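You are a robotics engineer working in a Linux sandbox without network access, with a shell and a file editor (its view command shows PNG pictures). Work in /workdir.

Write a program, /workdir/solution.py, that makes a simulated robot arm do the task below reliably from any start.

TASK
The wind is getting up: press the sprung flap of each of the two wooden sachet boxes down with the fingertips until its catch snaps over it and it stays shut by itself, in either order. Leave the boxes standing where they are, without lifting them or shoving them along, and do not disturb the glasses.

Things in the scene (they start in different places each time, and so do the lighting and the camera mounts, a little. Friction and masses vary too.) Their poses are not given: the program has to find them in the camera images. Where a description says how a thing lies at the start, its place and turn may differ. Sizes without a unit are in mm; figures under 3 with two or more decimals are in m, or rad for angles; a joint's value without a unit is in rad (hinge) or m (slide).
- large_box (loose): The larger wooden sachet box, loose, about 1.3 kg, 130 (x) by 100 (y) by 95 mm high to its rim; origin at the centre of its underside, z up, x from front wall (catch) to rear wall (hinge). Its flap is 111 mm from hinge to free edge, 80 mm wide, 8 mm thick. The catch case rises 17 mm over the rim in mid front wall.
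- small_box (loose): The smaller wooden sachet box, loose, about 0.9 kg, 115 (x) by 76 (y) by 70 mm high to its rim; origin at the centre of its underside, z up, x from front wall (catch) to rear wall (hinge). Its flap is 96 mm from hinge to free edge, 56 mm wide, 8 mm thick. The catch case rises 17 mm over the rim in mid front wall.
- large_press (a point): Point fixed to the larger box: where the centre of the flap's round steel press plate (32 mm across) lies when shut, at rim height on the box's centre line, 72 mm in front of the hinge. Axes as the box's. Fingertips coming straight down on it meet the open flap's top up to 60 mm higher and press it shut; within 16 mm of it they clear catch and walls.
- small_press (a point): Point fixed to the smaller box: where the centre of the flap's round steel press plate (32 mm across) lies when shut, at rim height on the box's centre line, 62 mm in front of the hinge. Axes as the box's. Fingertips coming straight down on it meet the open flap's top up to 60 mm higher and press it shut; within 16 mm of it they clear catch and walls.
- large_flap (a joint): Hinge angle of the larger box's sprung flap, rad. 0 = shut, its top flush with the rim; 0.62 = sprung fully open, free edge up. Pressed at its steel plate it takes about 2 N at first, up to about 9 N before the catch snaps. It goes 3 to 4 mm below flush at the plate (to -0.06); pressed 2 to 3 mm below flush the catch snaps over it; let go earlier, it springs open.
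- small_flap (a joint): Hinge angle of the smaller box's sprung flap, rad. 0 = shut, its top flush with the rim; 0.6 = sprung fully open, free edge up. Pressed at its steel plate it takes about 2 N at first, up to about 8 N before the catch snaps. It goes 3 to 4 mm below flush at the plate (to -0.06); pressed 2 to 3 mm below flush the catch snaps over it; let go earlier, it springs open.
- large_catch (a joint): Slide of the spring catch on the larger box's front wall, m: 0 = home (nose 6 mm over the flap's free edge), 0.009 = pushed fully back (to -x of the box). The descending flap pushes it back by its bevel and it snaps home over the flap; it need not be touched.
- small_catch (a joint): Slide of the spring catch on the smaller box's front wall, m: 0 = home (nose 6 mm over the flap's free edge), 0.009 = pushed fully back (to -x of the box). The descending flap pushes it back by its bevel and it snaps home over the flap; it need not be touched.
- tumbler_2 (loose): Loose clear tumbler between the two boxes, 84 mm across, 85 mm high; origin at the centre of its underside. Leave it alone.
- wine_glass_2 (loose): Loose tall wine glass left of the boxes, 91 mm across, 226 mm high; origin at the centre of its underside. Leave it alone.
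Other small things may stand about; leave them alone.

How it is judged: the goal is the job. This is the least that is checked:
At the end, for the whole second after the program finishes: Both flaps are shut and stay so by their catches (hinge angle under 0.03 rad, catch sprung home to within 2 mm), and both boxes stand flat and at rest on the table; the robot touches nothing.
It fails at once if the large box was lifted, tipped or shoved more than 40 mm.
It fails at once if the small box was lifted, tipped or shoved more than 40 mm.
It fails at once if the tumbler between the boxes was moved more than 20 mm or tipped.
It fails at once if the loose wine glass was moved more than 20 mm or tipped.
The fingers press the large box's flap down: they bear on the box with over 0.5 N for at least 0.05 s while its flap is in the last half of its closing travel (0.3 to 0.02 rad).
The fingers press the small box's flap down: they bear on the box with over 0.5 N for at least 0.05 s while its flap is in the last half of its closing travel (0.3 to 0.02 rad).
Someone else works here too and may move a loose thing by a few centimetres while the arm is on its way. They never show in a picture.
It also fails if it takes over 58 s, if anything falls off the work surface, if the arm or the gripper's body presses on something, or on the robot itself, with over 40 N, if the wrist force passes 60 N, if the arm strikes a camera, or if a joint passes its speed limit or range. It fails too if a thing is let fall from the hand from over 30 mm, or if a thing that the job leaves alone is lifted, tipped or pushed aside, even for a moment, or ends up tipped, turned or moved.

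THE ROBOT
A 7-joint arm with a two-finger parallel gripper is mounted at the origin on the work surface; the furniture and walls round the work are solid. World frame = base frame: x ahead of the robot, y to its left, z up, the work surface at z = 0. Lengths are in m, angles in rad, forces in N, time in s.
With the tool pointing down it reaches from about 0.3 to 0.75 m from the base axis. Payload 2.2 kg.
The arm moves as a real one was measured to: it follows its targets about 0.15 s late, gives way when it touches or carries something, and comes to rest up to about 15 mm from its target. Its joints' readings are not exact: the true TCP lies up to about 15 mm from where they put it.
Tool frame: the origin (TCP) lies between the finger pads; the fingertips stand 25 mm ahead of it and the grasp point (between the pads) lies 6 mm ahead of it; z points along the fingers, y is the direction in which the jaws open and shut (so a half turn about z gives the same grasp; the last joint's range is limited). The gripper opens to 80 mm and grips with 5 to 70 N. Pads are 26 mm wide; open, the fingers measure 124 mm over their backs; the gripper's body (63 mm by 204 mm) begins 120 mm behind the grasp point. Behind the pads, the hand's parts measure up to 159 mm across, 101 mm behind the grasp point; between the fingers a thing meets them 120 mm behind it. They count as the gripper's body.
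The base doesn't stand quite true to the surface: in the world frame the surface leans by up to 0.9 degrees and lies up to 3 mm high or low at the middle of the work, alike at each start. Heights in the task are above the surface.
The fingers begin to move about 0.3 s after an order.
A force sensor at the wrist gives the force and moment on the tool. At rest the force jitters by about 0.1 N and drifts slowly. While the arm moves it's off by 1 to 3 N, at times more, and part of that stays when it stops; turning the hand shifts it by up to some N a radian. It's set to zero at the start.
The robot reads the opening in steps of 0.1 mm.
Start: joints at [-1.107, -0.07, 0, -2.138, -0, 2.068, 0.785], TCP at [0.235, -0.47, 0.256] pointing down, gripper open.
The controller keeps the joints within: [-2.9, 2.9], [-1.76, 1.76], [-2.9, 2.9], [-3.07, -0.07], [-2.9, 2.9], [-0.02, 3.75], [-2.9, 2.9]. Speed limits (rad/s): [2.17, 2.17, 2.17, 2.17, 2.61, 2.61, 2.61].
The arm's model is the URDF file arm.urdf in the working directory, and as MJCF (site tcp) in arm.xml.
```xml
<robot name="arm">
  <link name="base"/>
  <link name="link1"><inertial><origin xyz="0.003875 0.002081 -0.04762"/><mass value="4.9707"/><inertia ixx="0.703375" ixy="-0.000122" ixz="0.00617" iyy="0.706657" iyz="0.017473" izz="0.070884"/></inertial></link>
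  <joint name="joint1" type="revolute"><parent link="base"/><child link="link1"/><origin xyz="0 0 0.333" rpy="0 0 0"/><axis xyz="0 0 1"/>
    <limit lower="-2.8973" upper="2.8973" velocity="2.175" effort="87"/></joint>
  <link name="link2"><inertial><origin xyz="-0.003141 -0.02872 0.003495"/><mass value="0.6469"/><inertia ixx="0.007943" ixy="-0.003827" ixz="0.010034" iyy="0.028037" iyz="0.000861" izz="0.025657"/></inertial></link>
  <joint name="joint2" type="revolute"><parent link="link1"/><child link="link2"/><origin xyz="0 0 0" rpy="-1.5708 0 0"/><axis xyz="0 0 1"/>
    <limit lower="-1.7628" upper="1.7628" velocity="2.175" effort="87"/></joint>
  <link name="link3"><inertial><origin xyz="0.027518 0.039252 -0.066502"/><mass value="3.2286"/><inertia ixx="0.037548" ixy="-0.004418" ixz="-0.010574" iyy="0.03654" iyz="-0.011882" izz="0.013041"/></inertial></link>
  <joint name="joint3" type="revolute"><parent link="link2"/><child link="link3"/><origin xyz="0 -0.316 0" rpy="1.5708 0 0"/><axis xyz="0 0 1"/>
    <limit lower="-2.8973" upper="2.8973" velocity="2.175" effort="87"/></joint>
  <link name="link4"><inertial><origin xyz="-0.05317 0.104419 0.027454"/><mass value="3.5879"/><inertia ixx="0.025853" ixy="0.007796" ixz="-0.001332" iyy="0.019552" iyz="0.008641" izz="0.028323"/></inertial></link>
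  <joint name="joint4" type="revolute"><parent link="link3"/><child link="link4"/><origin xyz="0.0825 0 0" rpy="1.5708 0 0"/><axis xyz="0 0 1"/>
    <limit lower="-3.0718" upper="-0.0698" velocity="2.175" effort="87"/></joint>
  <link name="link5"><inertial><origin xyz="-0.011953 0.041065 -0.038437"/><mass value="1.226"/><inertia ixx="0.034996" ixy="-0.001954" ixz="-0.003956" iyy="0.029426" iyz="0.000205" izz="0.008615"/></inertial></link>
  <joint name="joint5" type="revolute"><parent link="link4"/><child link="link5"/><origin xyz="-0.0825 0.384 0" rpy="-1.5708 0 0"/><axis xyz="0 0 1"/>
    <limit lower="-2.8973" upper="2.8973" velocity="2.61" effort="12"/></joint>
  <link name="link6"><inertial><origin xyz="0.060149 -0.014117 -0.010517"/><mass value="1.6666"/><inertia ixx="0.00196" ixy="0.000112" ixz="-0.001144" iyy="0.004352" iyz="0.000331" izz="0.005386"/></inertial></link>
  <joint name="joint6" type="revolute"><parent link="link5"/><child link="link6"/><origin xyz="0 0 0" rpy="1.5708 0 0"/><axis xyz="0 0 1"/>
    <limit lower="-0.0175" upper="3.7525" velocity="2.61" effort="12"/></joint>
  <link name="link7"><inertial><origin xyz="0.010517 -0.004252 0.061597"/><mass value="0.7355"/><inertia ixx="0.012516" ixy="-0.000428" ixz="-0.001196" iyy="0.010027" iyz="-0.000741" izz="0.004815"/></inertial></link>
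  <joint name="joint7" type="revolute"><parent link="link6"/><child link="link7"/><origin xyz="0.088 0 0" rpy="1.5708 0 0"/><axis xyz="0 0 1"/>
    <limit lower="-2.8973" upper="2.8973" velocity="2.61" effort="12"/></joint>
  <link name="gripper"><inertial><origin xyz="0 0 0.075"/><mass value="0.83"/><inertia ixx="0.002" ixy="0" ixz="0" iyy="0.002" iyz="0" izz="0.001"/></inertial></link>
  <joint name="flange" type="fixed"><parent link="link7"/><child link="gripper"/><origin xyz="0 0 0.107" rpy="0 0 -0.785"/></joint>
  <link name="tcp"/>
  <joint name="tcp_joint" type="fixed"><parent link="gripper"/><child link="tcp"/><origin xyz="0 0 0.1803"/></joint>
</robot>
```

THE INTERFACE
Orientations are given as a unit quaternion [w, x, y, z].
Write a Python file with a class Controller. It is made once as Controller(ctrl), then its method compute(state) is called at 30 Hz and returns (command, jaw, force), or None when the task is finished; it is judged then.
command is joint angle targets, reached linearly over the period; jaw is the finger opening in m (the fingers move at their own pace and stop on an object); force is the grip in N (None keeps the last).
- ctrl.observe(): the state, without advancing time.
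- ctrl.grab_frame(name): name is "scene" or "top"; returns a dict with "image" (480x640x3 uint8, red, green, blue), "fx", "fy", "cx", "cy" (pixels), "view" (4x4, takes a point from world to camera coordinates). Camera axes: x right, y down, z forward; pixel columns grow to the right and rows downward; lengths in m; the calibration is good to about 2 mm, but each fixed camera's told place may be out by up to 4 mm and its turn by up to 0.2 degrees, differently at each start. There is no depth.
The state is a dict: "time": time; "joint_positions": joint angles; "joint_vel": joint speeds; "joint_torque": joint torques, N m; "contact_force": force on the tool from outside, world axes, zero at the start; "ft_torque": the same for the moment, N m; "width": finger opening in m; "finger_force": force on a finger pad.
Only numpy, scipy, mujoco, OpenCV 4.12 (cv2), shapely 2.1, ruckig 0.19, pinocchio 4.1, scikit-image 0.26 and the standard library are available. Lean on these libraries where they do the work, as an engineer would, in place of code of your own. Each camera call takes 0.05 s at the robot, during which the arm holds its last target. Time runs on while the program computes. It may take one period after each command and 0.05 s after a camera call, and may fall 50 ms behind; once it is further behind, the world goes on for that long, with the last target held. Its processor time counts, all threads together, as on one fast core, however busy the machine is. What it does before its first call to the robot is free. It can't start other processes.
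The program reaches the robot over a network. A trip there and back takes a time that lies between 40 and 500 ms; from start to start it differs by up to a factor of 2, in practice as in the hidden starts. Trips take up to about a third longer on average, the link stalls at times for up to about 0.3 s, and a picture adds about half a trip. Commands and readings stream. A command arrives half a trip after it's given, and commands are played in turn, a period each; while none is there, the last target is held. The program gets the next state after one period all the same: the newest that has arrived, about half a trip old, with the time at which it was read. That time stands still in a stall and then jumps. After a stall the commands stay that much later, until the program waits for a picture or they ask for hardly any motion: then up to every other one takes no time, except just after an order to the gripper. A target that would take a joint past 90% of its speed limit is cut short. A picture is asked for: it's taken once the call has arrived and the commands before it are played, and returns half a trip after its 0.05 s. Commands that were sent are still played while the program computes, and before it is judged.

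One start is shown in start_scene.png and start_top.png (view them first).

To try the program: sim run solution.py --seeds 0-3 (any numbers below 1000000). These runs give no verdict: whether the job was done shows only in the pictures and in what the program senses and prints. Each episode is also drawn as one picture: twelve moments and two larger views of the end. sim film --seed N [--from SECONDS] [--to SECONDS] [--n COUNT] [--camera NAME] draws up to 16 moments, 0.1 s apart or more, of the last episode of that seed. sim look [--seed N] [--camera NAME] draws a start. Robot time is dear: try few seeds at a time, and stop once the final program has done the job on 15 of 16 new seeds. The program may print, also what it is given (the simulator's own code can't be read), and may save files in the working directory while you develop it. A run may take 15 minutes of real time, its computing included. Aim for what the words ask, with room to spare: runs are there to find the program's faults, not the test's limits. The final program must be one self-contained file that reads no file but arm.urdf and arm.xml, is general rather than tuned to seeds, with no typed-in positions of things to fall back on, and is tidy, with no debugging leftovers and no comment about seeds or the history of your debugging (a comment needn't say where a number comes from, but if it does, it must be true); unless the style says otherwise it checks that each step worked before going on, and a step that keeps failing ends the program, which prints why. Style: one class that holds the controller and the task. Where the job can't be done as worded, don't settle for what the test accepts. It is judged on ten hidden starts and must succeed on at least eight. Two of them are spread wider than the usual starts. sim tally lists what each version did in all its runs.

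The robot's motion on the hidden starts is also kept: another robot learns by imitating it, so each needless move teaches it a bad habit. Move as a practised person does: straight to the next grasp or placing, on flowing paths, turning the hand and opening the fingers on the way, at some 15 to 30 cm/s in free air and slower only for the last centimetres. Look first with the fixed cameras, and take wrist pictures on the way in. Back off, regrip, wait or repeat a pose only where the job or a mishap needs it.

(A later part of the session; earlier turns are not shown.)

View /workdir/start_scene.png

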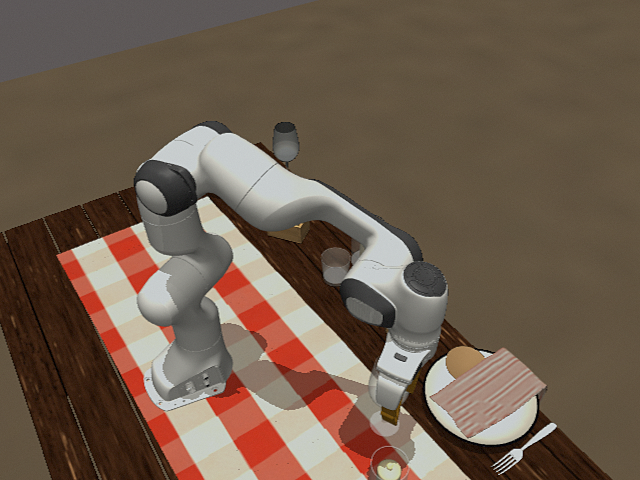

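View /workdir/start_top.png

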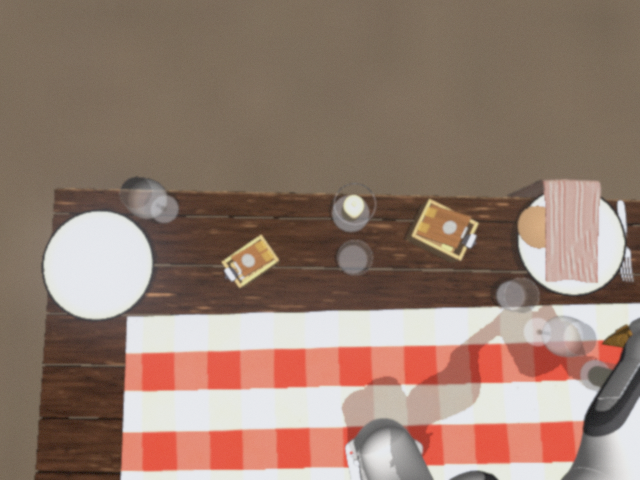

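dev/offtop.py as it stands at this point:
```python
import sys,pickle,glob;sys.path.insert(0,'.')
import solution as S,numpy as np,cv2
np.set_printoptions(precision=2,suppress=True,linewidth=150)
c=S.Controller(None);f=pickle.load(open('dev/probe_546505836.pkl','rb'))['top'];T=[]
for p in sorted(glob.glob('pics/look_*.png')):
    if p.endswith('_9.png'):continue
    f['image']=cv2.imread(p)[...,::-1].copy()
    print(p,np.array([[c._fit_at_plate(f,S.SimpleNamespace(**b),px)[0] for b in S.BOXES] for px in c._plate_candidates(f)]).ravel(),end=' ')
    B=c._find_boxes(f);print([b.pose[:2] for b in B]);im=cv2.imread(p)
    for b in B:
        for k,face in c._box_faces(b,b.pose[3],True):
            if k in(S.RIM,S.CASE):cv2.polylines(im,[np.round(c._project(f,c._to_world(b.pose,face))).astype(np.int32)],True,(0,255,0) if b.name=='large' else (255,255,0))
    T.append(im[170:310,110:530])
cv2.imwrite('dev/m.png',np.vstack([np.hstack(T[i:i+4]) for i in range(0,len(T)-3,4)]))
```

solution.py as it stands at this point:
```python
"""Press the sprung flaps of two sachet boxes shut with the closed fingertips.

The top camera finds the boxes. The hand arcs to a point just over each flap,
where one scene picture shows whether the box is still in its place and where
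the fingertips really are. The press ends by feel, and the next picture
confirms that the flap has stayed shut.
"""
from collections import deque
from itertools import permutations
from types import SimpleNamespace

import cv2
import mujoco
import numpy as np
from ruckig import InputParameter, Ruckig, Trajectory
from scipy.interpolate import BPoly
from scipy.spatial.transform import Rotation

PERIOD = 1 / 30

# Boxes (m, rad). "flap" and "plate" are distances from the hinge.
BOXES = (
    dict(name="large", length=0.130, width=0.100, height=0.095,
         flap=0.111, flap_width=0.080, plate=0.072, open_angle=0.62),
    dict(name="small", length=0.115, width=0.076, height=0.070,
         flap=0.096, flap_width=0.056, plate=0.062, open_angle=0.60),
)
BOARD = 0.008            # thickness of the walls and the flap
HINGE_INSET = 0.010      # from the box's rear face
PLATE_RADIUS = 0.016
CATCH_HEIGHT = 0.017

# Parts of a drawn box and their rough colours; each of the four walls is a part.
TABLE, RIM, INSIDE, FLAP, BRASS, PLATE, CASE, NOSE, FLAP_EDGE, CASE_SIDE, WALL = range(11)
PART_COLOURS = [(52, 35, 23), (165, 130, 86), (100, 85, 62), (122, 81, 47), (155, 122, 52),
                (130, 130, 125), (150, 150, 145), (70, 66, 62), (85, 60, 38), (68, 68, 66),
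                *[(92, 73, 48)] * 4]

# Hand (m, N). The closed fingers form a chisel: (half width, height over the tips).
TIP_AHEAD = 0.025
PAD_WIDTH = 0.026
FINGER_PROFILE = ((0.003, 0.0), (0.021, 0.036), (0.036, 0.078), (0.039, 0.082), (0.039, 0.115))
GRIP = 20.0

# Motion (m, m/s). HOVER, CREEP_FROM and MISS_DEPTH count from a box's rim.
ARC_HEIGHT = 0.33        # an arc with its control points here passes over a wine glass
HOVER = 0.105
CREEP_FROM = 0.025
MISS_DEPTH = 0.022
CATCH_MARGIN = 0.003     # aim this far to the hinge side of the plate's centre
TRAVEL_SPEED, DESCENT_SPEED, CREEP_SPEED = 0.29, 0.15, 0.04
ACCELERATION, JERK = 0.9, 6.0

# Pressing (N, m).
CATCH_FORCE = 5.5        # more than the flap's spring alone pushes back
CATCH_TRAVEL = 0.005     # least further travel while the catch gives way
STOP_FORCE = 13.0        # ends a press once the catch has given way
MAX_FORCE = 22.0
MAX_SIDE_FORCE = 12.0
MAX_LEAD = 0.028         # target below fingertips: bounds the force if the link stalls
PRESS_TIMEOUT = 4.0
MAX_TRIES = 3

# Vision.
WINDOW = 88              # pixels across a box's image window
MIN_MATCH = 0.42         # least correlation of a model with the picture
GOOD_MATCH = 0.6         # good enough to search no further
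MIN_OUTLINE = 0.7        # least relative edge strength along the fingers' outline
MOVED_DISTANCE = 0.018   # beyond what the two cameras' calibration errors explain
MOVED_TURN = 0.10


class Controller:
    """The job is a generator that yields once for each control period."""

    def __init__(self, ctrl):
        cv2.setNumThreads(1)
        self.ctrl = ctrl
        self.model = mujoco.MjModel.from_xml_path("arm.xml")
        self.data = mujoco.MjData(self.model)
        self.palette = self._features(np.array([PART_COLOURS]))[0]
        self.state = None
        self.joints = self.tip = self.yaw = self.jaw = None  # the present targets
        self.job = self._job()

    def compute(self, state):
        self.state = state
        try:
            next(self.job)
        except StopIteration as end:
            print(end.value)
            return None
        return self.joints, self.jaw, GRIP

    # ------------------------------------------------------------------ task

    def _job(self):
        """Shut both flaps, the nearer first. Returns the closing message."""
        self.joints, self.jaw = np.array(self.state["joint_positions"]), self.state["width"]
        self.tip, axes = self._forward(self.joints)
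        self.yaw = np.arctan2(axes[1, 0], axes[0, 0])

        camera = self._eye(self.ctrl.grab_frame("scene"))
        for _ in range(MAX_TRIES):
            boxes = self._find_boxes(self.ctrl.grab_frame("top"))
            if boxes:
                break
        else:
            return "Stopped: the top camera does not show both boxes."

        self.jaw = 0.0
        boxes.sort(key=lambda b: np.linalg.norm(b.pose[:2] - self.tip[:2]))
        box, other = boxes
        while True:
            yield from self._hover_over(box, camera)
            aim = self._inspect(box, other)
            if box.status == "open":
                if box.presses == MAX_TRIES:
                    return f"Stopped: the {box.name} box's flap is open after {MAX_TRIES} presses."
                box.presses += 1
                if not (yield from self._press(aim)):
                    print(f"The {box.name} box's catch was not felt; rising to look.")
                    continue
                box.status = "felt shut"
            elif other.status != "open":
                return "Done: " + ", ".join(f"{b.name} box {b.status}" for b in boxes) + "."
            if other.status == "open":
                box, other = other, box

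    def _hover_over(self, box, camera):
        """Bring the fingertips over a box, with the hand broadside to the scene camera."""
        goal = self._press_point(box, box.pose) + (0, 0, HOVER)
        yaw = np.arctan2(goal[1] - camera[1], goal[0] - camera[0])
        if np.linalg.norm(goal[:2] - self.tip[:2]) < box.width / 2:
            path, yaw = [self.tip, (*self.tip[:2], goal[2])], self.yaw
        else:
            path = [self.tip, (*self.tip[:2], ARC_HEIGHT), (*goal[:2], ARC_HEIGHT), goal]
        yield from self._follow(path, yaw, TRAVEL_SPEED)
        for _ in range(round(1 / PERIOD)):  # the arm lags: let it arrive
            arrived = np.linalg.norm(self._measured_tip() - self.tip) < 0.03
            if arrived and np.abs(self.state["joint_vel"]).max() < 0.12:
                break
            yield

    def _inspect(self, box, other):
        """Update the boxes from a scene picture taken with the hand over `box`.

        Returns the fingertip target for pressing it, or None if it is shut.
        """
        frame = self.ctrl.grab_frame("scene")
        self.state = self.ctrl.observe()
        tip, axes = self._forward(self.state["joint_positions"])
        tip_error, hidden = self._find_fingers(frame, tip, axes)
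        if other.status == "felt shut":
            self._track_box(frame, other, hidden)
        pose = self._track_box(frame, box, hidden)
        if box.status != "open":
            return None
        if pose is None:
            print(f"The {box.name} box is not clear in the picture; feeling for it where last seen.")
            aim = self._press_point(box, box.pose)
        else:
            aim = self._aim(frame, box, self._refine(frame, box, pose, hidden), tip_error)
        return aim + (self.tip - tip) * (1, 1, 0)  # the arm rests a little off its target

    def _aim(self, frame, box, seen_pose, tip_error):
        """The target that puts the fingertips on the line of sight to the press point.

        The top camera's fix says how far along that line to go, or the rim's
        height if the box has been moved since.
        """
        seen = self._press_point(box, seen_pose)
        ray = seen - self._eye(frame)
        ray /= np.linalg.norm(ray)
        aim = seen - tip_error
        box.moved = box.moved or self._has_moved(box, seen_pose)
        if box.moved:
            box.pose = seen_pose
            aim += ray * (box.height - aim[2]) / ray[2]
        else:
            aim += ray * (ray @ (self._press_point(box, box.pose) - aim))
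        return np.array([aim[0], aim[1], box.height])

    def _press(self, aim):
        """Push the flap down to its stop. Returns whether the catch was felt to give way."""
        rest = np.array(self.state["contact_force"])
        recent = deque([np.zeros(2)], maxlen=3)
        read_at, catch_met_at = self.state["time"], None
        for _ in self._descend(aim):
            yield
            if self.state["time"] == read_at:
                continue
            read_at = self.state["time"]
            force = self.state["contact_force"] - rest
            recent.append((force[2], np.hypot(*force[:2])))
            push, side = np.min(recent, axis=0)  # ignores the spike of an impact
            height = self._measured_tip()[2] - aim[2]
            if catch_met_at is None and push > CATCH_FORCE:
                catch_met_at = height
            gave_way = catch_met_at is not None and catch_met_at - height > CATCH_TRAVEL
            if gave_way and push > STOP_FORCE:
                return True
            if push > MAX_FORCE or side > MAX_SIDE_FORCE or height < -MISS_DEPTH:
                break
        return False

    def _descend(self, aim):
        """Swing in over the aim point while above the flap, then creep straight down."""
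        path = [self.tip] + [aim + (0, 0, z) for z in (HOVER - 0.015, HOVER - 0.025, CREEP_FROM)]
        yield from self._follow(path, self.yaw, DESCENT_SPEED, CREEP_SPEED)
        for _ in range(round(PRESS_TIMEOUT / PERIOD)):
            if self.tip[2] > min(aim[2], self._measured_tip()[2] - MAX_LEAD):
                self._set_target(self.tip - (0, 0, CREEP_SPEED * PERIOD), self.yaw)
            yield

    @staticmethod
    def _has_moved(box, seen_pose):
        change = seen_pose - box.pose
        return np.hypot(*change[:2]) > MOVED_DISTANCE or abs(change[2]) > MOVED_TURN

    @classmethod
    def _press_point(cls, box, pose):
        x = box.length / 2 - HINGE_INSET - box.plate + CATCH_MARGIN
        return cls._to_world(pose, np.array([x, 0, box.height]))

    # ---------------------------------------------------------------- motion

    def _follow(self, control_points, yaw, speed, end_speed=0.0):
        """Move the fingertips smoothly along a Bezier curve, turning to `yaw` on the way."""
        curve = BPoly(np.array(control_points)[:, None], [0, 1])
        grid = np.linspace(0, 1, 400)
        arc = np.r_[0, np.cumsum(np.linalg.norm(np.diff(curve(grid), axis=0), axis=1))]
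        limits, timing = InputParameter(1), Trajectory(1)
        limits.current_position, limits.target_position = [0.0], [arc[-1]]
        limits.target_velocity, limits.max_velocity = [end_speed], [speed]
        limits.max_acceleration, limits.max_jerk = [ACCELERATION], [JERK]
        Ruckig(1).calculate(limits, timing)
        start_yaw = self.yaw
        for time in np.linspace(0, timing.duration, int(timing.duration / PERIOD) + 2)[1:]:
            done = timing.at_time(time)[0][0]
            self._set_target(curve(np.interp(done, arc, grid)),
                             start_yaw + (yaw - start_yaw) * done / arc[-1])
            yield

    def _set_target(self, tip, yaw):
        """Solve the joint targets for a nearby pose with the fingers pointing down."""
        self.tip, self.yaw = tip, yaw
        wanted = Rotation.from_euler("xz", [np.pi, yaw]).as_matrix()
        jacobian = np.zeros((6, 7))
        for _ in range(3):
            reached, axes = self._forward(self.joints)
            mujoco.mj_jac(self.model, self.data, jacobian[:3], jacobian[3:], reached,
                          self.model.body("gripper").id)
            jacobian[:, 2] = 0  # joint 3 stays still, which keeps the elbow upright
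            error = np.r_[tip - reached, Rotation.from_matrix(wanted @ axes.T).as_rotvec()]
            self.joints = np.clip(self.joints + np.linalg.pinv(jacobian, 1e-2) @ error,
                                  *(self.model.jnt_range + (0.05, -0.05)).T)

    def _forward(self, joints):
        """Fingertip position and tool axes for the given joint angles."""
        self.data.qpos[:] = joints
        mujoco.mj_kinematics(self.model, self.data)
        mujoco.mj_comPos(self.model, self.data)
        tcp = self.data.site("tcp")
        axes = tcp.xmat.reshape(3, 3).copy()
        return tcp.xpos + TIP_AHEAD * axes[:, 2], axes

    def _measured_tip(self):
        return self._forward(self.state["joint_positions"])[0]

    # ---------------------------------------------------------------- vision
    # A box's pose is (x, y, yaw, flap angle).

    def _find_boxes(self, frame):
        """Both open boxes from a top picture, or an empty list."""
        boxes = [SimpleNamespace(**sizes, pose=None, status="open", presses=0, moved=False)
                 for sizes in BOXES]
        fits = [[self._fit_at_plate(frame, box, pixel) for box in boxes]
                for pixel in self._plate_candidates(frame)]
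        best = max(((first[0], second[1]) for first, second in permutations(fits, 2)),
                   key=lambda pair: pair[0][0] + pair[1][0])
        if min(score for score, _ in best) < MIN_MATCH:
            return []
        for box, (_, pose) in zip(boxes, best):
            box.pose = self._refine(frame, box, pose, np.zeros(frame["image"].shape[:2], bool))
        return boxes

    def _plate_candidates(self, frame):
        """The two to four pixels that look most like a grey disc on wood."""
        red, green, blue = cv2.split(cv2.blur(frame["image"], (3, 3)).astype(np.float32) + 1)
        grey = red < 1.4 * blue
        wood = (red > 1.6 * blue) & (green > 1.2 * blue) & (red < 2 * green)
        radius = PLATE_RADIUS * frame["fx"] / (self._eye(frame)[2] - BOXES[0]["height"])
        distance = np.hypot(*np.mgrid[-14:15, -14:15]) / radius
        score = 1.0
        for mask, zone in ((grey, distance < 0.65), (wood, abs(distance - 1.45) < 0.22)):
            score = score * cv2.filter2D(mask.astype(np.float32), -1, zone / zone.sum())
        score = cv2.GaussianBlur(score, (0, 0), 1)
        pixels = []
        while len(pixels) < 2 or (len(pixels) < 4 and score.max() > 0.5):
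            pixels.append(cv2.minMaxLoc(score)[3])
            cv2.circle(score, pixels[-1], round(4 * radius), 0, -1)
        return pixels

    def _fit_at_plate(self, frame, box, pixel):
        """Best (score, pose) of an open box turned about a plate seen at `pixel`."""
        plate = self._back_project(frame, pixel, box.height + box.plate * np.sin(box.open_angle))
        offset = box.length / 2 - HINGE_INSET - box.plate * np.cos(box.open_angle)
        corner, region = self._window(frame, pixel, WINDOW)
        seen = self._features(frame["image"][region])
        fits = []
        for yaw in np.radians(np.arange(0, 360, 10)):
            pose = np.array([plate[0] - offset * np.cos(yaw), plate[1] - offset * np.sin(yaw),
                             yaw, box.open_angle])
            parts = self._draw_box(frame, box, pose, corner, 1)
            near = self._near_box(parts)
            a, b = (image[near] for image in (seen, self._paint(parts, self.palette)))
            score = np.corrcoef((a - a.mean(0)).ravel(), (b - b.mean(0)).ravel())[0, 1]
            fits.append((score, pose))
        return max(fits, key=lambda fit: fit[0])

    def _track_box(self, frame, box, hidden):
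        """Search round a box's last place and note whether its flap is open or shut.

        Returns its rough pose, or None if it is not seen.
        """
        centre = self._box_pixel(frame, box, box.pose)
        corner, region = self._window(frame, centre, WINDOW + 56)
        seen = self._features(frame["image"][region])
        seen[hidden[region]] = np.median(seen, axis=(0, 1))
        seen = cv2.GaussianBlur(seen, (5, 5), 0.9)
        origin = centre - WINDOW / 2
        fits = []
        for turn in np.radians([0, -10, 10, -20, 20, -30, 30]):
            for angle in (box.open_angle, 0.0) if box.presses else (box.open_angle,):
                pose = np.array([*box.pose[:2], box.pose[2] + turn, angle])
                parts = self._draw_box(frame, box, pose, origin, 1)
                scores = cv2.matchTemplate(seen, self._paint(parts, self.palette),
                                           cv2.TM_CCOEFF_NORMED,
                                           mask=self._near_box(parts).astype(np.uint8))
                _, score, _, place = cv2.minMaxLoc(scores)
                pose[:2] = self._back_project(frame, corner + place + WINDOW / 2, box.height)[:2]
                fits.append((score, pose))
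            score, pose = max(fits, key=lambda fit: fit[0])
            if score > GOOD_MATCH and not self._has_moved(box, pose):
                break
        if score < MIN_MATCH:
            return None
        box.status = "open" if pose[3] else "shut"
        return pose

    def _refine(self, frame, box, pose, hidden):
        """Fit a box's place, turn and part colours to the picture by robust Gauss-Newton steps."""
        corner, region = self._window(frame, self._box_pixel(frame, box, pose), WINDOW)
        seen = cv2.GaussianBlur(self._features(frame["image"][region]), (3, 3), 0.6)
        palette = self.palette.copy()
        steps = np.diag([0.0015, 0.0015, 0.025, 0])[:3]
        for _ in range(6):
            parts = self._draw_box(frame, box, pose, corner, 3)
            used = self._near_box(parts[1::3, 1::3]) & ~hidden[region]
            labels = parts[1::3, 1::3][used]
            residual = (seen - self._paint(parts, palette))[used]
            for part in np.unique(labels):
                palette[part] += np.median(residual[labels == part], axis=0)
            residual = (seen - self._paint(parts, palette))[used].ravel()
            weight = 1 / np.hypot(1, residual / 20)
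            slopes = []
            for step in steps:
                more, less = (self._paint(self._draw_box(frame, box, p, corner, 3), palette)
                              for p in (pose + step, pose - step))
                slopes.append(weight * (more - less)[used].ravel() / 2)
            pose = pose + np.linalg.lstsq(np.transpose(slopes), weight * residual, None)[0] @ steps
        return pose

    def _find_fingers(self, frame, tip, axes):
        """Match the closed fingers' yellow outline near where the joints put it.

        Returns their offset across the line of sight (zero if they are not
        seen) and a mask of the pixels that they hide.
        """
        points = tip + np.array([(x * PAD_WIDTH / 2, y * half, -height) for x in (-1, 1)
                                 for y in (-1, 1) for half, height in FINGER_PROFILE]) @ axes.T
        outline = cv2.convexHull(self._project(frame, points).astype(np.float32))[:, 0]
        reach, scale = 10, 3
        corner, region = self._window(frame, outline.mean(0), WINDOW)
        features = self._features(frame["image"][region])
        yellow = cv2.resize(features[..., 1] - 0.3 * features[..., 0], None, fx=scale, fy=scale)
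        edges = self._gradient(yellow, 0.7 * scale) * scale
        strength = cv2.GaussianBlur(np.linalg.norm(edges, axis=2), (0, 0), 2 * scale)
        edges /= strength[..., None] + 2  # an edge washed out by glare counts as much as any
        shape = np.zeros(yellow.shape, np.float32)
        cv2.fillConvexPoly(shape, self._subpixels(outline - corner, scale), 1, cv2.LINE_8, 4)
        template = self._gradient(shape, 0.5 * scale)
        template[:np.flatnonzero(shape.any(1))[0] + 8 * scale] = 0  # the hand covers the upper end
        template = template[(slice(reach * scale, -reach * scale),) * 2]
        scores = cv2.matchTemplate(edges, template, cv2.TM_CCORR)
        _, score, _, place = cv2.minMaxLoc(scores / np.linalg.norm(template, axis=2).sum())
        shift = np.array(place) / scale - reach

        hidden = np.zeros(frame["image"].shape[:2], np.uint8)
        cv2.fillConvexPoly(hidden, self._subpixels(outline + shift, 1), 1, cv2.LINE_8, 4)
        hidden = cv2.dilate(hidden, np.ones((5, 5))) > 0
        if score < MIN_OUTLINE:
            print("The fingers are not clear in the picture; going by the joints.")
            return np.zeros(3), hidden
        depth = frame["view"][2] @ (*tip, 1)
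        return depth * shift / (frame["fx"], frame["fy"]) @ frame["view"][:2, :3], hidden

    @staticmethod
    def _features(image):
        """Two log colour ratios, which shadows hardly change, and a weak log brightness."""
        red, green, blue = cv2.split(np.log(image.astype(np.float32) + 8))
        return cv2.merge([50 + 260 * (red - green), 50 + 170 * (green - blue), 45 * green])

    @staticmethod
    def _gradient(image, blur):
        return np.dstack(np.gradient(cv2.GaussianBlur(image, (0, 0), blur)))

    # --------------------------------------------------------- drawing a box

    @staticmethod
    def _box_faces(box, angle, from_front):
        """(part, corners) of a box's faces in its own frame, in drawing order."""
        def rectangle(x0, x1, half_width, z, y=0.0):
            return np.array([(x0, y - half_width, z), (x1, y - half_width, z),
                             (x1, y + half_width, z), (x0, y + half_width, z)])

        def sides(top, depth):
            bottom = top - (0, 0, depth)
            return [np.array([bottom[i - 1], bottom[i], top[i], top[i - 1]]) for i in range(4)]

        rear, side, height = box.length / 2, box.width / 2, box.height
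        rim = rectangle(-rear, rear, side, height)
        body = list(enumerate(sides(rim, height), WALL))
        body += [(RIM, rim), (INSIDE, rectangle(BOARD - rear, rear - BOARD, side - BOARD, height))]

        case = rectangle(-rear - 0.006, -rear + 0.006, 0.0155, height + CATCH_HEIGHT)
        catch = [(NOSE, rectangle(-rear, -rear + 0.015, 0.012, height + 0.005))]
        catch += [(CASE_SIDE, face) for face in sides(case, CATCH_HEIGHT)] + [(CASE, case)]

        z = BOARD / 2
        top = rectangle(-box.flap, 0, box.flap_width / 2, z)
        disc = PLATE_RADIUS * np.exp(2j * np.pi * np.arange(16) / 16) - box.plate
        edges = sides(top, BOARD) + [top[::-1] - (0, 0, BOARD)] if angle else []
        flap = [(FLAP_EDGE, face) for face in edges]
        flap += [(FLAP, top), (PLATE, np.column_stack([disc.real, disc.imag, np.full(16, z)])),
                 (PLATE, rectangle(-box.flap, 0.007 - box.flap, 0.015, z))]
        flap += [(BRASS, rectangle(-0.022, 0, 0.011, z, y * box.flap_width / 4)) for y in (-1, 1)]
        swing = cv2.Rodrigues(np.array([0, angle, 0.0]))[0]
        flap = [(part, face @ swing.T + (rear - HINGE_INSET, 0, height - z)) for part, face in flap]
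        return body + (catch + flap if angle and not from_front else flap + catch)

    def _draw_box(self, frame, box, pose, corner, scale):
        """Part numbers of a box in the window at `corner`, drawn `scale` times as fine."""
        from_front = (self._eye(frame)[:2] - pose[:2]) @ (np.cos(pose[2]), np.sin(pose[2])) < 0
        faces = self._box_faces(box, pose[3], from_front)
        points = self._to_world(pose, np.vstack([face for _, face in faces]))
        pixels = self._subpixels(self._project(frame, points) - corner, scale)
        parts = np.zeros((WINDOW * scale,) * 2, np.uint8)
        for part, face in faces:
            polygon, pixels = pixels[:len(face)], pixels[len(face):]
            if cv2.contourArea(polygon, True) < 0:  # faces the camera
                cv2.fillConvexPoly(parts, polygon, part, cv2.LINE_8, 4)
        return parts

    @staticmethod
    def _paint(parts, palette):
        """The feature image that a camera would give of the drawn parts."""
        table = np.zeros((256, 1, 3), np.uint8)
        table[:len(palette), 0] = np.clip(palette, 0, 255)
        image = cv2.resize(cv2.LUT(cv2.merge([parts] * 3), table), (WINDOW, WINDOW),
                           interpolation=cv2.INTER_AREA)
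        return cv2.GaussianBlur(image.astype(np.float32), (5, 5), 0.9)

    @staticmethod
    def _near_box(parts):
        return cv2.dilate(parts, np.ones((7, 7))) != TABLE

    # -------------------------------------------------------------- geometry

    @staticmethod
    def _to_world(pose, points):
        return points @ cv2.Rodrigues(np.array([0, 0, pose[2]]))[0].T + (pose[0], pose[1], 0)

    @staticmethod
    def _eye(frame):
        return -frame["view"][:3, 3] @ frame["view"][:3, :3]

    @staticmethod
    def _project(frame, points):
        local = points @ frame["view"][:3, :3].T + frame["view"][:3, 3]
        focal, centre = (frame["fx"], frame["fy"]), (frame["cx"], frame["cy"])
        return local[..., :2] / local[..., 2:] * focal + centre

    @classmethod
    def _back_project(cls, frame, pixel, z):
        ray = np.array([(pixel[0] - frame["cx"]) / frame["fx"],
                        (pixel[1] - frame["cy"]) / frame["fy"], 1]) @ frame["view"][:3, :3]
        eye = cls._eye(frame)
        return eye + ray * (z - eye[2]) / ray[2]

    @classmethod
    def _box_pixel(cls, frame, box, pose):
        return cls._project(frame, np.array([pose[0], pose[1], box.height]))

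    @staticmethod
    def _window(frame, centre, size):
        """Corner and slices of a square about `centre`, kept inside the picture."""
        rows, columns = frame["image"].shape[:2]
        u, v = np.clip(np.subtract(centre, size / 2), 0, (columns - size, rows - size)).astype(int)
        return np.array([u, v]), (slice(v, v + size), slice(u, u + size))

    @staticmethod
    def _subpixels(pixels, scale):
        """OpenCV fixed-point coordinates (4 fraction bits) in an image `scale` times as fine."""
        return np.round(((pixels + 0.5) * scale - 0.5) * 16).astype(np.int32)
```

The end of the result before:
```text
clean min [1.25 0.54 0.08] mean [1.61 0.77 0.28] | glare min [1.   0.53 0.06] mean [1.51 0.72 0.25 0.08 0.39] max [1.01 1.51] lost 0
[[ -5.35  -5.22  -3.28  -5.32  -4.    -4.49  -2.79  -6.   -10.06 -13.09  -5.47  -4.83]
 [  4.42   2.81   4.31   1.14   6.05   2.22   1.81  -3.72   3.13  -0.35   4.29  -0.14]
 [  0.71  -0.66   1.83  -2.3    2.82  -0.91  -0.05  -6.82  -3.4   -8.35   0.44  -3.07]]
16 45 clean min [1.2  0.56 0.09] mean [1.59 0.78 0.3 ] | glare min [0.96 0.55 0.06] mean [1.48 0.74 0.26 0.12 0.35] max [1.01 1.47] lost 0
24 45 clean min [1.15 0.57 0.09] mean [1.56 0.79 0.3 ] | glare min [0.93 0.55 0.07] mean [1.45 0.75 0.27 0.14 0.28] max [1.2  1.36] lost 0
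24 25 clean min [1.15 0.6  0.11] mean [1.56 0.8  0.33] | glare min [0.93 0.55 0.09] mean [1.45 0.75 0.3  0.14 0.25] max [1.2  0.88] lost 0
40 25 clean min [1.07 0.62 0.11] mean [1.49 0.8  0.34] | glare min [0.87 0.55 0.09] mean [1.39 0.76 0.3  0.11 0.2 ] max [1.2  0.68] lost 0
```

```bash
cd /workdir; sed -i 's/np.float32) + 8))/np.float32) + 24))/; s/45 \* green\])/28 * green])/' solution.py; python3 dev/off3.py | head -1
python3 - <<'E'
import sys,pickle,glob
import solution as S,numpy as np,cv2
c=S.Controller(None);f=pickle.load(open('dev/probe_546505836.pkl','rb'))['top'];rng=np.random.default_rng(1);M=[];E=[]
for p in sorted(glob.glob('pics/look_*.png')):
    if p.endswith('_9.png'):continue
    f['image']=cv2.imread(p)[...,::-1].copy()
    A=np.array([[c._fit_at_plate(f,S.SimpleNamespace(**b),px)[0] for b in S.BOXES] for px in c._plate_candidates(f)])
    M.append([A.max(0).min(),abs(A[0,0]+A[1,1]-A[0,1]-A[1,0])]);B=c._find_boxes(f)
    for b in B:
        u=c._box_pixel(f,b,b.pose)+rng.normal(0,10,2);a=rng.uniform(20,80);g=a*np.exp(-((np.arange(640)-u[0])**2+(np.arange(480)[:,None]-u[1])**2)/2/rng.uniform(20,50)**2)
        B2=c._find_boxes(dict(f,image=np.clip(f['image']*rng.uniform(.93,1.07,3)+g[...,None],0,255).astype(np.uint8)))
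        e=max(np.linalg.norm(c._press_point(x,x.pose)-c._press_point(y,y.pose)) for x,y in zip(B,B2)) if B2 else 9
        E.append(e)
        if e>.003:print(p,b.name,a,e)
print(np.min(M,0),np.percentile(E,[50,90,100]))
E
```

```text
clean min [1.15 0.6  0.11] mean [1.56 0.79 0.33] | glare min [0.93 0.55 0.09] mean [1.45 0.75 0.29 0.14 0.25] max [1.2  0.81] lost 0
pics/look_12.png large 50.56975289129056 9
pics/look_13.png large 48.31458316152741 9
pics/look_14.png large 45.36301441672624 9
pics/look_14.png small 59.6213228312314 9
pics/look_16.png small 79.76847140711767 9
pics/look_19.png small 77.89806463878415 9
pics/look_24.png small 77.24908021199855 9
pics/look_25.png small 64.45666719428954 9
pics/look_27.png small 75.60831214151517 9
pics/look_3.png large 53.629786618543946 9
pics/look_30.png small 68.32691705785123 9
pics/look_32.png small 69.98568612851201 9
pics/look_33.png small 52.59880467724127 9
pics/look_36.png small 79.50117176086789 9
pics/look_37.png large 62.4952876548783 9
pics/look_4.png large 62.850017472103325 9
pics/look_4.png small 57.60120351070548 9
pics/look_42.png large 64.76605381391843 9
pics/look_44.png large 76.6822733359163 9
pics/look_44.png small 62.896478208836854 9
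pics/look_46.png large 70.04175734000327 9
pics/look_47.png large 41.58041088954709 9
pics/look_47.png small 63.92334091447091 9
pics/look_7.png large 73.46763724238753 9
[0.60864073 0.27853762] [1.62626448e-04 9.00000000e+00 9.00000000e+00]
```

```bash
cd /workdir; python3 - <<'E'
s=open('solution.py').read()
a=s.index('        """The two to four pixels');b=s.index("    def _fit_at_plate")
s=s[:a]+'''        """The two to five pixels that look most like a grey disc on evenly brown wood."""
        red, _, blue = cv2.split(cv2.blur(frame["image"], (3, 3)).astype(np.float32))
        brown = red - blue
        radius = PLATE_RADIUS * frame["fx"] / (self._eye(frame)[2] - BOXES[0]["height"])
        distance = np.hypot(*np.mgrid[-14:15, -14:15]) / radius
        disc, ring = (zone / zone.sum() for zone in (distance < 0.65, abs(distance - 1.35) < 0.18))
        around = cv2.filter2D(brown, -1, ring)
        spread = np.sqrt(np.abs(cv2.filter2D(brown ** 2, -1, ring) - around ** 2))
        score = around - 0.5 * spread - 1.3 * cv2.filter2D(np.abs(brown), -1, disc)
        peaks = []
        while len(peaks) < 2 or (len(peaks) < 5 and score.max() > 0.5 * peaks[1][0]):
            _, value, _, pixel = cv2.minMaxLoc(score)
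            peaks.append((value, pixel))
            cv2.circle(score, pixel, round(4 * radius), 0, -1)
        return [pixel for _, pixel in peaks]

'''+s[b:]
open('solution.py','w').write(s)
E
cat > dev/offtop2.py <<'E'
import sys,pickle,glob;sys.path.insert(0,'.')
import solution as S,numpy as np,cv2
c=S.Controller(None);f=pickle.load(open('dev/probe_546505836.pkl','rb'))['top'];rng=np.random.default_rng(1);M=[];E=[];N=[]
for p in sorted(glob.glob('pics/look_*.png'))+['start_top.png']:
    if p.endswith('_9.png'):continue
    f['image']=cv2.imread(p)[...,::-1].copy()
    A=np.array([[c._fit_at_plate(f,S.SimpleNamespace(**b),px)[0] for b in S.BOXES] for px in c._plate_candidates(f)]);N.append(len(A))
    M.append([A[:2].max(0).min(),abs(A[0,0]+A[1,1]-A[0,1]-A[1,0])]);B=c._find_boxes(f)
    for b in B*2:
        u=c._box_pixel(f,b,b.pose)+rng.normal(0,10,2);a=rng.uniform(20,80);g=a*np.exp(-((np.arange(640)-u[0])**2+(np.arange(480)[:,None]-u[1])**2)/2/rng.uniform(20,50)**2)
        B2=c._find_boxes(dict(f,image=np.clip(f['image']*rng.uniform(.93,1.07,3)*rng.uniform(.6,1.1)+g[...,None],0,255).astype(np.uint8)))
        e=max(np.linalg.norm(c._press_point(x,x.pose)-c._press_point(y,y.pose)) for x,y in zip(B,B2)) if B2 else 9
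        E.append(e)
        if e>.003:print(p,b.name,a,e)
print(N,np.min(M,0),len(E),np.percentile(E,[50,90,100]))
E
python3 dev/offtop2.py
cat > dev/fault.txt <<'E'

_Logged=Controller
class Controller(_Logged):
    def _find_boxes(s,f):
        B=super()._find_boxes(f);s.n=0;s.live=sorted(B,key=lambda b:b.pose[1])
        B[0].pose=B[0].pose+[.03,-.03,.25,0];B[1].pose=B[1].pose+[-.025,-.035,-.15,0];return B
    def _press(s,a):
        s.n+=1
        if s.n==1:
            b=s.live[0];a=s._to_world(b.pose,np.array([0,b.width/2-.006,b.height]))+a-s._press_point(b,b.pose)
        if s.n==3:
            yield from s._follow([s.tip,a+(0,0,.025)],s.yaw,.15)
            for _ in range(8): yield
            print('released early');return True
        return (yield from super()._press(a))
E
cat solution.py dev/wrap.txt dev/fault.txt > dev/faulty.py; sim run dev/faulty.py --seeds 20,23
```

```text
[2, 2, 2, 2, 5, 3, 2, 5, 2, 2, 3, 2, 2, 2, 4, 2, 2, 3, 2, 2, 2, 3, 2, 2, 2, 2, 2, 2, 2, 2, 2, 2, 2, 2, 2, 2, 2, 2, 2, 2, 2, 3, 2, 2, 3, 2, 2, 2, 2] [0.6807464  0.29782041] 196 [0.00013053 0.00030751 0.00069326]
seed 20: ran (18.47 s, 0.52 s of it while the program computed)
  peaks (forces smoothed over 0.04 s; joint_speed as a share of its limit): {'wrist_N': 32.02, 'joint_speed': 0.32}
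  printed:
    2.97 large [ 510.4 -229.9   95. ] seen [ -22.8   40.  -232.3] tip [-3.3  2.4  0. ] aim [-20.   40.8] True
    5.40 felt False [-7.4  4.5  8. ]
    The large box's catch was not felt; rising to look.
    6.85 large [ 487.2 -186.8   95. ] seen [ 0.1  0.1 -2.8] tip [-3.4  2.4  0. ] aim [ 3.5 -2.3] True
    8.86 felt True [-5.5  1.2  4.8]
    11.45 small [471.3 160.7  70. ] seen [ 29.6  39.4 119.6] tip [-4.9 -0.4 -3.5] aim [38.1 43. ] True
    released early
    13.89 small [502.3 200.   70. ] seen [-0.2  0.4  2.3] tip [-3.5  0.1 -2.1] aim [4.7 2.3] True
    15.91 felt True [-2.3 -3.3  1.2]
    Done: large box shut, small box shut.
    dev/run_1799216918072785.pkl
seed 23: ran (13.5 s, 0.37 s of it while the program computed)
  peaks (forces smoothed over 0.04 s; joint_speed as a share of its limit): {'wrist_N': 27.1, 'joint_speed': 0.3}
  printed:
    2.99 small [ 469.3 -147.2   70. ] seen [ 28.7  43.5 147.4] tip [-6.1  4.6  0.4] aim [33.  37.8] True
    5.35 felt True [-4.6  2.7  7.4]
    8.47 large [454.2 333.2  95. ] seen [ -30.3   34.4 -235.1] tip [-6.   1.5 -2.3] aim [-20.   36.9] True
    10.92 felt True [-1.8  1.  -2. ]
    Done: small box shut, large box shut.
    dev/run_1799216910422155.pkl
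seed 20 drawn, picture: /workdir/pics/film_10_20.png
seed 23 drawn, picture: /workdir/pics/film_10_23.png
2 run
```

```bash
cd /workdir; python3 -c "
import pickle,numpy as np,cv2
np.set_printoptions(precision=1,suppress=True,linewidth=150)
L,P,B=pickle.load(open('dev/run_1799216910422155.pkl','rb'));print(B[0])
for l in L:
  if 4.6<l[0]<6.1: print('%.2f'%l[0],l[1:4]*1e3,l[4:7]*1e3,l[7:10])
"; sim film --seed 23 --from 4.6 --to 7 --n 4 --camera scene
```

View /workdir/pics/film_10_23.png

```text
{'name': 'small', 'length': 0.115, 'width': 0.076, 'height': 0.07, 'flap': 0.096, 'flap_width': 0.056, 'plate': 0.062, 'open_angle': 0.6, 'pose': array([ 0.5, -0.1,  5.3,  0.6]), 'status': 'open', 'presses': 0, 'moved': False}
4.61 [ 537.4 -101.4   79. ] [ 532.8 -100.8   93.5] [-2.9  2.6  4.5]
4.64 [ 537.4 -101.4   77.7] [ 532.8 -100.7   92.9] [-2.9  2.5  4.8]
4.68 [ 537.4 -101.4   76.3] [ 532.7 -100.6   92. ] [-2.9  2.4  5.1]
4.72 [ 537.4 -101.4   75. ] [ 532.7 -100.5   91. ] [-3.   2.8  5.1]
4.75 [ 537.4 -101.4   73.7] [ 532.6 -100.4   89.9] [-3.1  3.   5.3]
4.78 [ 537.4 -101.4   72.3] [ 532.5 -100.2   88.6] [-3.1  2.9  5.3]
4.82 [ 537.4 -101.4   71. ] [ 532.3 -100.    87.1] [-2.9  3.5  5.1]
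4.85 [ 537.4 -101.4   69.7] [532.2 -99.8  85.7] [-3.7  3.6  4.9]
4.87 [ 537.4 -101.4   68.3] [532.2 -99.6  84.9] [-4.2  3.6  8.5]
4.91 [ 537.4 -101.4   67. ] [532.4 -99.5  83.9] [-4.8  3.1 11.4]
4.94 [ 537.4 -101.4   65.7] [532.3 -99.4  83.5] [-4.8  3.1 12. ]
4.98 [ 537.4 -101.4   64.3] [532.3 -99.4  83.5] [-4.7  3.4 12.4]
5.01 [ 537.4 -101.4   63. ] [532.3 -99.4  83.5] [-4.7  3.4 12.4]
5.03 [ 537.4 -101.4   61.7] [532.3 -99.4  83.4] [-4.6  3.5 12.7]
5.08 [ 537.4 -101.4   60.3] [532.2 -99.4  83. ] [-4.9  3.6 13.8]
5.12 [ 537.4 -101.4   59. ] [532.2 -99.4  82.6] [-5.   4.  14.4]
5.15 [ 537.4 -101.4   57.7] [532.2 -99.4  82. ] [-5.   4.  15.4]
5.18 [ 537.4 -101.4   56.3] [532.2 -99.3  81.4] [-5.1  4.1 16.2]
5.22 [ 537.4 -101.4   55. ] [532.1 -99.2  80.9] [-5.3  4.  16.7]
5.24 [ 537.4 -101.4   53.7] [532.  -99.1  80.4] [-4.4  3.7 11.1]
5.28 [ 537.4 -101.4   52.3] [531.9 -99.   78.4] [-4.8  3.9 18.2]
5.31 [ 537.4 -101.4   51. ] [532.3 -99.1  77.6] [-6.8  5.8 25.4]
5.35 [ 537.4 -101.4   51. ] [532.8 -98.7  77.4] [-6.6  5.5 25. ]
5.38 [ 537.4 -101.4   51.3] [533.  -98.5  77.6] [-6.3  4.5 23.1]
5.42 [ 537.4 -101.4   52. ] [533.3 -98.4  77.6] [-6.3  4.3 22.7]
5.45 [ 537.4 -101.4   53.3] [533.3 -98.3  77.6] [-6.5  4.5 23.3]
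5.47 [ 537.4 -101.4   55.5] [533.2 -98.3  77.5] [-6.5  4.5 24. ]
5.52 [ 537.4 -101.3   58.6] [533.3 -98.4  77.3] [-6.7  5.3 25.8]
5.54 [ 537.4 -101.1   62.7] [533.4 -98.3  77.2] [-6.9  5.5 26.5]
5.58 [ 537.3 -100.9   67.8] [533.5 -98.3  77.2] [-6.9  5.6 26.3]
5.62 [ 537.2 -100.4   73.9] [533.6 -98.2  77.3] [-6.8  5.4 26. ]
5.65 [537.1 -99.7  80.9] [533.6 -98.1  77.3] [-6.8  5.5 26. ]
5.67 [536.9 -98.6  88.7] [533.7 -98.1  77.3] [-7.   5.4 25.9]
5.72 [536.6 -97.1  97.3] [533.7 -98.1  77.4] [-6.9  5.4 24.8]
5.75 [536.2 -95.1 106.2] [533.9 -98.1  77.7] [-7.3  5.4 21.8]
5.78 [535.8 -92.8 115.4] [534.1 -98.2  78.2] [-7.9  5.1 17.7]
5.82 [535.2 -89.9 124.5] [534.4 -98.2  78.8] [-7.9  4.9 13.2]
5.84 [534.6 -86.7 133.4] [534.6 -98.1  79.3] [-7.7  4.1  9.9]
5.88 [533.9 -83.  142.2] [535.2 -98.1  80.4] [-3.4  1.   1.9]
5.92 [533.1 -78.9 150.8] [536.1 -98.3  81.9] [-3.   0.7 -1. ]
5.95 [532.3 -74.4 159.2] [537.8 -98.4  84.3] [-4.1  0.5 -1.7]
5.97 [531.3 -69.6 167.4] [539.5 -98.4  87.1] [-2.7  0.3 -1.7]
6.00 [530.3 -64.3 175.3] [541.2 -98.1  90.7] [-2.5 -0.1 -1.6]
6.05 [529.3 -58.7 182.9] [544.  -96.2 100.7] [-2.4 -0.1 -1.9]
6.08 [528.1 -52.8 190.3] [545.4 -94.1 109.3] [-1.6  0.2 -1.1]
picture: /workdir/pics/part_0_23.png
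```

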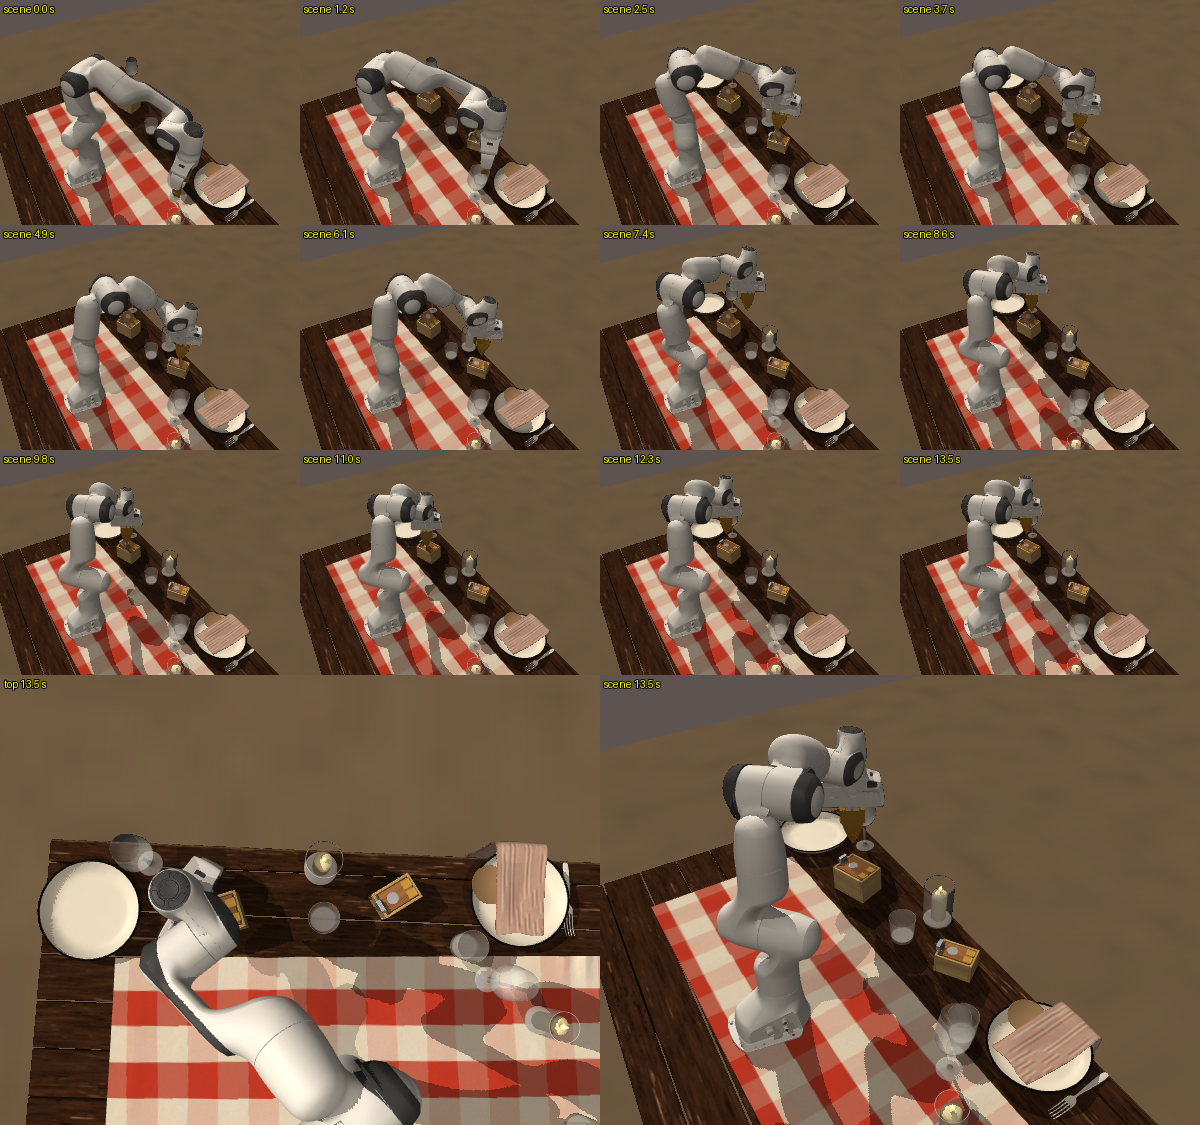

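```bash
cd /workdir; sed -i 's/box.status = "open" if pose\[3\] else "shut"/box.status = "open" if pose[3] else "seen shut"/; s/is not clear in the picture; feeling for it where last seen\./is not clear in the picture; going by its last place./' solution.py; sed -n 44,225p solution.py; awk 'length>100' solution.py; sim run solution.py --seeds 100-107
```

```text

# Motion (m, m/s). HOVER, CREEP_FROM and MISS_DEPTH count from a box's rim.
ARC_HEIGHT = 0.33        # an arc with its control points here passes over a wine glass
HOVER = 0.105
CREEP_FROM = 0.025
MISS_DEPTH = 0.022
CATCH_MARGIN = 0.003     # aim this far to the hinge side of the plate's centre
TRAVEL_SPEED, DESCENT_SPEED, CREEP_SPEED = 0.29, 0.15, 0.04
ACCELERATION, JERK = 0.9, 6.0

# Pressing (N, m).
CATCH_FORCE = 5.5        # more than the flap's spring alone pushes back
CATCH_TRAVEL = 0.005     # least further travel while the catch gives way
STOP_FORCE = 13.0        # ends a press once the catch has given way
MAX_FORCE = 22.0
MAX_SIDE_FORCE = 12.0
MAX_LEAD = 0.028         # target below fingertips: bounds the force if the link stalls
PRESS_TIMEOUT = 4.0
MAX_TRIES = 3

# Vision.
WINDOW = 88              # pixels across a box's image window
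MIN_MATCH = 0.42         # least correlation of a model with the picture
GOOD_MATCH = 0.6         # good enough to search no further
MIN_OUTLINE = 0.7        # least relative edge strength along the fingers' outline
MOVED_DISTANCE = 0.018   # beyond what the two cameras' calibration errors explain
MOVED_TURN = 0.10


class Controller:
    """The job is a generator that yields once for each control period."""

    def __init__(self, ctrl):
        cv2.setNumThreads(1)
        self.ctrl = ctrl
        self.model = mujoco.MjModel.from_xml_path("arm.xml")
        self.data = mujoco.MjData(self.model)
        self.palette = self._features(np.array([PART_COLOURS]))[0]
        self.state = None
        self.joints = self.tip = self.yaw = self.jaw = None  # the present targets
        self.job = self._job()

    def compute(self, state):
        self.state = state
        try:
            next(self.job)
        except StopIteration as end:
            print(end.value)
            return None
        return self.joints, self.jaw, GRIP

    # ------------------------------------------------------------------ task

    def _job(self):
        """Shut both flaps, the nearer first. Returns the closing message."""
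        self.joints, self.jaw = np.array(self.state["joint_positions"]), self.state["width"]
        self.tip, axes = self._forward(self.joints)
        self.yaw = np.arctan2(axes[1, 0], axes[0, 0])

        camera = self._eye(self.ctrl.grab_frame("scene"))
        for _ in range(MAX_TRIES):
            boxes = self._find_boxes(self.ctrl.grab_frame("top"))
            if boxes:
                break
        else:
            return "Stopped: the top camera does not show both boxes."

        self.jaw = 0.0
        boxes.sort(key=lambda b: np.linalg.norm(b.pose[:2] - self.tip[:2]))
        box, other = boxes
        while True:
            yield from self._hover_over(box, camera)
            aim = self._inspect(box, other)
            if box.status == "open":
                if box.presses == MAX_TRIES:
                    return f"Stopped: the {box.name} box's flap is open after {MAX_TRIES} presses."
                box.presses += 1
                if not (yield from self._press(aim)):
                    print(f"The {box.name} box's catch was not felt; rising to look.")
                    continue
                box.status = "felt shut"
            elif other.status != "open":
                return "Done: " + ", ".join(f"{b.name} box {b.status}" for b in boxes) + "."
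            if other.status == "open":
                box, other = other, box

    def _hover_over(self, box, camera):
        """Bring the fingertips over a box, with the hand broadside to the scene camera."""
        goal = self._press_point(box, box.pose) + (0, 0, HOVER)
        yaw = np.arctan2(goal[1] - camera[1], goal[0] - camera[0])
        if np.linalg.norm(goal[:2] - self.tip[:2]) < box.width / 2:
            path, yaw = [self.tip, (*self.tip[:2], goal[2])], self.yaw
        else:
            path = [self.tip, (*self.tip[:2], ARC_HEIGHT), (*goal[:2], ARC_HEIGHT), goal]
        yield from self._follow(path, yaw, TRAVEL_SPEED)
        for _ in range(round(1 / PERIOD)):  # the arm lags: let it arrive
            arrived = np.linalg.norm(self._measured_tip() - self.tip) < 0.03
            if arrived and np.abs(self.state["joint_vel"]).max() < 0.12:
                break
            yield

    def _inspect(self, box, other):
        """Update the boxes from a scene picture taken with the hand over `box`.

        Returns the fingertip target for pressing it, or None if it is shut.
        """
        frame = self.ctrl.grab_frame("scene")
        self.state = self.ctrl.observe()
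        tip, axes = self._forward(self.state["joint_positions"])
        tip_error, hidden = self._find_fingers(frame, tip, axes)
        if other.status == "felt shut":
            self._track_box(frame, other, hidden)
        pose = self._track_box(frame, box, hidden)
        if box.status != "open":
            return None
        if pose is None:
            print(f"The {box.name} box is not clear in the picture; going by its last place.")
            aim = self._press_point(box, box.pose)
        else:
            aim = self._aim(frame, box, self._refine(frame, box, pose, hidden), tip_error)
        return aim + (self.tip - tip) * (1, 1, 0)  # the arm rests a little off its target

    def _aim(self, frame, box, seen_pose, tip_error):
        """The target that puts the fingertips on the line of sight to the press point.

        The top camera's fix says how far along that line to go, or the rim's
        height if the box has been moved since.
        """
        seen = self._press_point(box, seen_pose)
        ray = seen - self._eye(frame)
        ray /= np.linalg.norm(ray)
        aim = seen - tip_error
        box.moved = box.moved or self._has_moved(box, seen_pose)
        if box.moved:
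            box.pose = seen_pose
            aim += ray * (box.height - aim[2]) / ray[2]
        else:
            aim += ray * (ray @ (self._press_point(box, box.pose) - aim))
        return np.array([aim[0], aim[1], box.height])

    def _press(self, aim):
        """Push the flap down to its stop. Returns whether the catch was felt to give way."""
        rest = np.array(self.state["contact_force"])
        recent = deque([np.zeros(2)], maxlen=3)
        read_at, catch_met_at = self.state["time"], None
        for _ in self._descend(aim):
            yield
            if self.state["time"] == read_at:
                continue
            read_at = self.state["time"]
            force = self.state["contact_force"] - rest
            recent.append((force[2], np.hypot(*force[:2])))
            push, side = np.min(recent, axis=0)  # ignores the spike of an impact
            height = self._measured_tip()[2] - aim[2]
            if catch_met_at is None and push > CATCH_FORCE:
                catch_met_at = height
            gave_way = catch_met_at is not None and catch_met_at - height > CATCH_TRAVEL
            if gave_way and push > STOP_FORCE:
                return True
            if push > MAX_FORCE or side > MAX_SIDE_FORCE or height < -MISS_DEPTH:
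                break
        return False

    def _descend(self, aim):
        """Swing in over the aim point while above the flap, then creep straight down."""
        path = [self.tip] + [aim + (0, 0, z) for z in (HOVER - 0.015, HOVER - 0.025, CREEP_FROM)]
        yield from self._follow(path, self.yaw, DESCENT_SPEED, CREEP_SPEED)
        for _ in range(round(PRESS_TIMEOUT / PERIOD)):
            if self.tip[2] > min(aim[2], self._measured_tip()[2] - MAX_LEAD):
                self._set_target(self.tip - (0, 0, CREEP_SPEED * PERIOD), self.yaw)
            yield

    @staticmethod
    def _has_moved(box, seen_pose):
        change = seen_pose - box.pose
        return np.hypot(*change[:2]) > MOVED_DISTANCE or abs(change[2]) > MOVED_TURN

    @classmethod
    def _press_point(cls, box, pose):
        x = box.length / 2 - HINGE_INSET - box.plate + CATCH_MARGIN
        return cls._to_world(pose, np.array([x, 0, box.height]))

seed 100: ran (12.9 s, 0.17 s of it while the program computed)
  peaks (forces smoothed over 0.04 s; joint_speed as a share of its limit): {'wrist_N': 28.45, 'joint_speed': 0.32}
  printed:
    Done: small box seen shut, large box seen shut.
seed 101: ran (13.04 s, 0.18 s of it while the program computed)
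  peaks (forces smoothed over 0.04 s; joint_speed as a share of its limit): {'wrist_N': 25.42, 'joint_speed': 0.28}
  printed:
    Done: large box seen shut, small box seen shut.
seed 102: ran (12.47 s, 0.18 s of it while the program computed)
  peaks (forces smoothed over 0.04 s; joint_speed as a share of its limit): {'wrist_N': 25.69, 'joint_speed': 0.31}
  printed:
    Done: small box seen shut, large box seen shut.
seed 103: ran (13.22 s, 0.18 s of it while the program computed)
  peaks (forces smoothed over 0.04 s; joint_speed as a share of its limit): {'wrist_N': 25.44, 'joint_speed': 0.32}
  printed:
    Done: large box seen shut, small box seen shut.
seed 104: ran (12.17 s, 0.18 s of it while the program computed)
  peaks (forces smoothed over 0.04 s; joint_speed as a share of its limit): {'wrist_N': 23.24, 'joint_speed': 0.3}
  printed:
    Done: small box seen shut, large box seen shut.
seed 105: ran (13.0 s, 0.19 s of it while the program computed)
  peaks (forces smoothed over 0.04 s; joint_speed as a share of its limit): {'wrist_N': 25.88, 'joint_speed': 0.3}
  printed:
    Done: small box seen shut, large box seen shut.
seed 106: ran (13.42 s, 0.28 s of it while the program computed)
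  peaks (forces smoothed over 0.04 s; joint_speed as a share of its limit): {'wrist_N': 26.31, 'joint_speed': 0.28}
  printed:
    Done: large box seen shut, small box seen shut.
seed 107: ran (13.01 s, 0.23 s of it while the program computed)
  peaks (forces smoothed over 0.04 s; joint_speed as a share of its limit): {'wrist_N': 25.63, 'joint_speed': 0.32}
  printed:
    Done: small box seen shut, large box seen shut.
seed 100 drawn, picture: /workdir/pics/film_18_100.png
seed 101 drawn, picture: /workdir/pics/film_18_101.png
seed 102 drawn, picture: /workdir/pics/film_18_102.png
seed 103 drawn, picture: /workdir/pics/film_18_103.png
seed 104 drawn, picture: /workdir/pics/film_18_104.png
seed 105 drawn, picture: /workdir/pics/film_18_105.png
seed 106 drawn, picture: /workdir/pics/film_18_106.png
seed 107 drawn, picture: /workdir/pics/film_18_107.png
8 run
```

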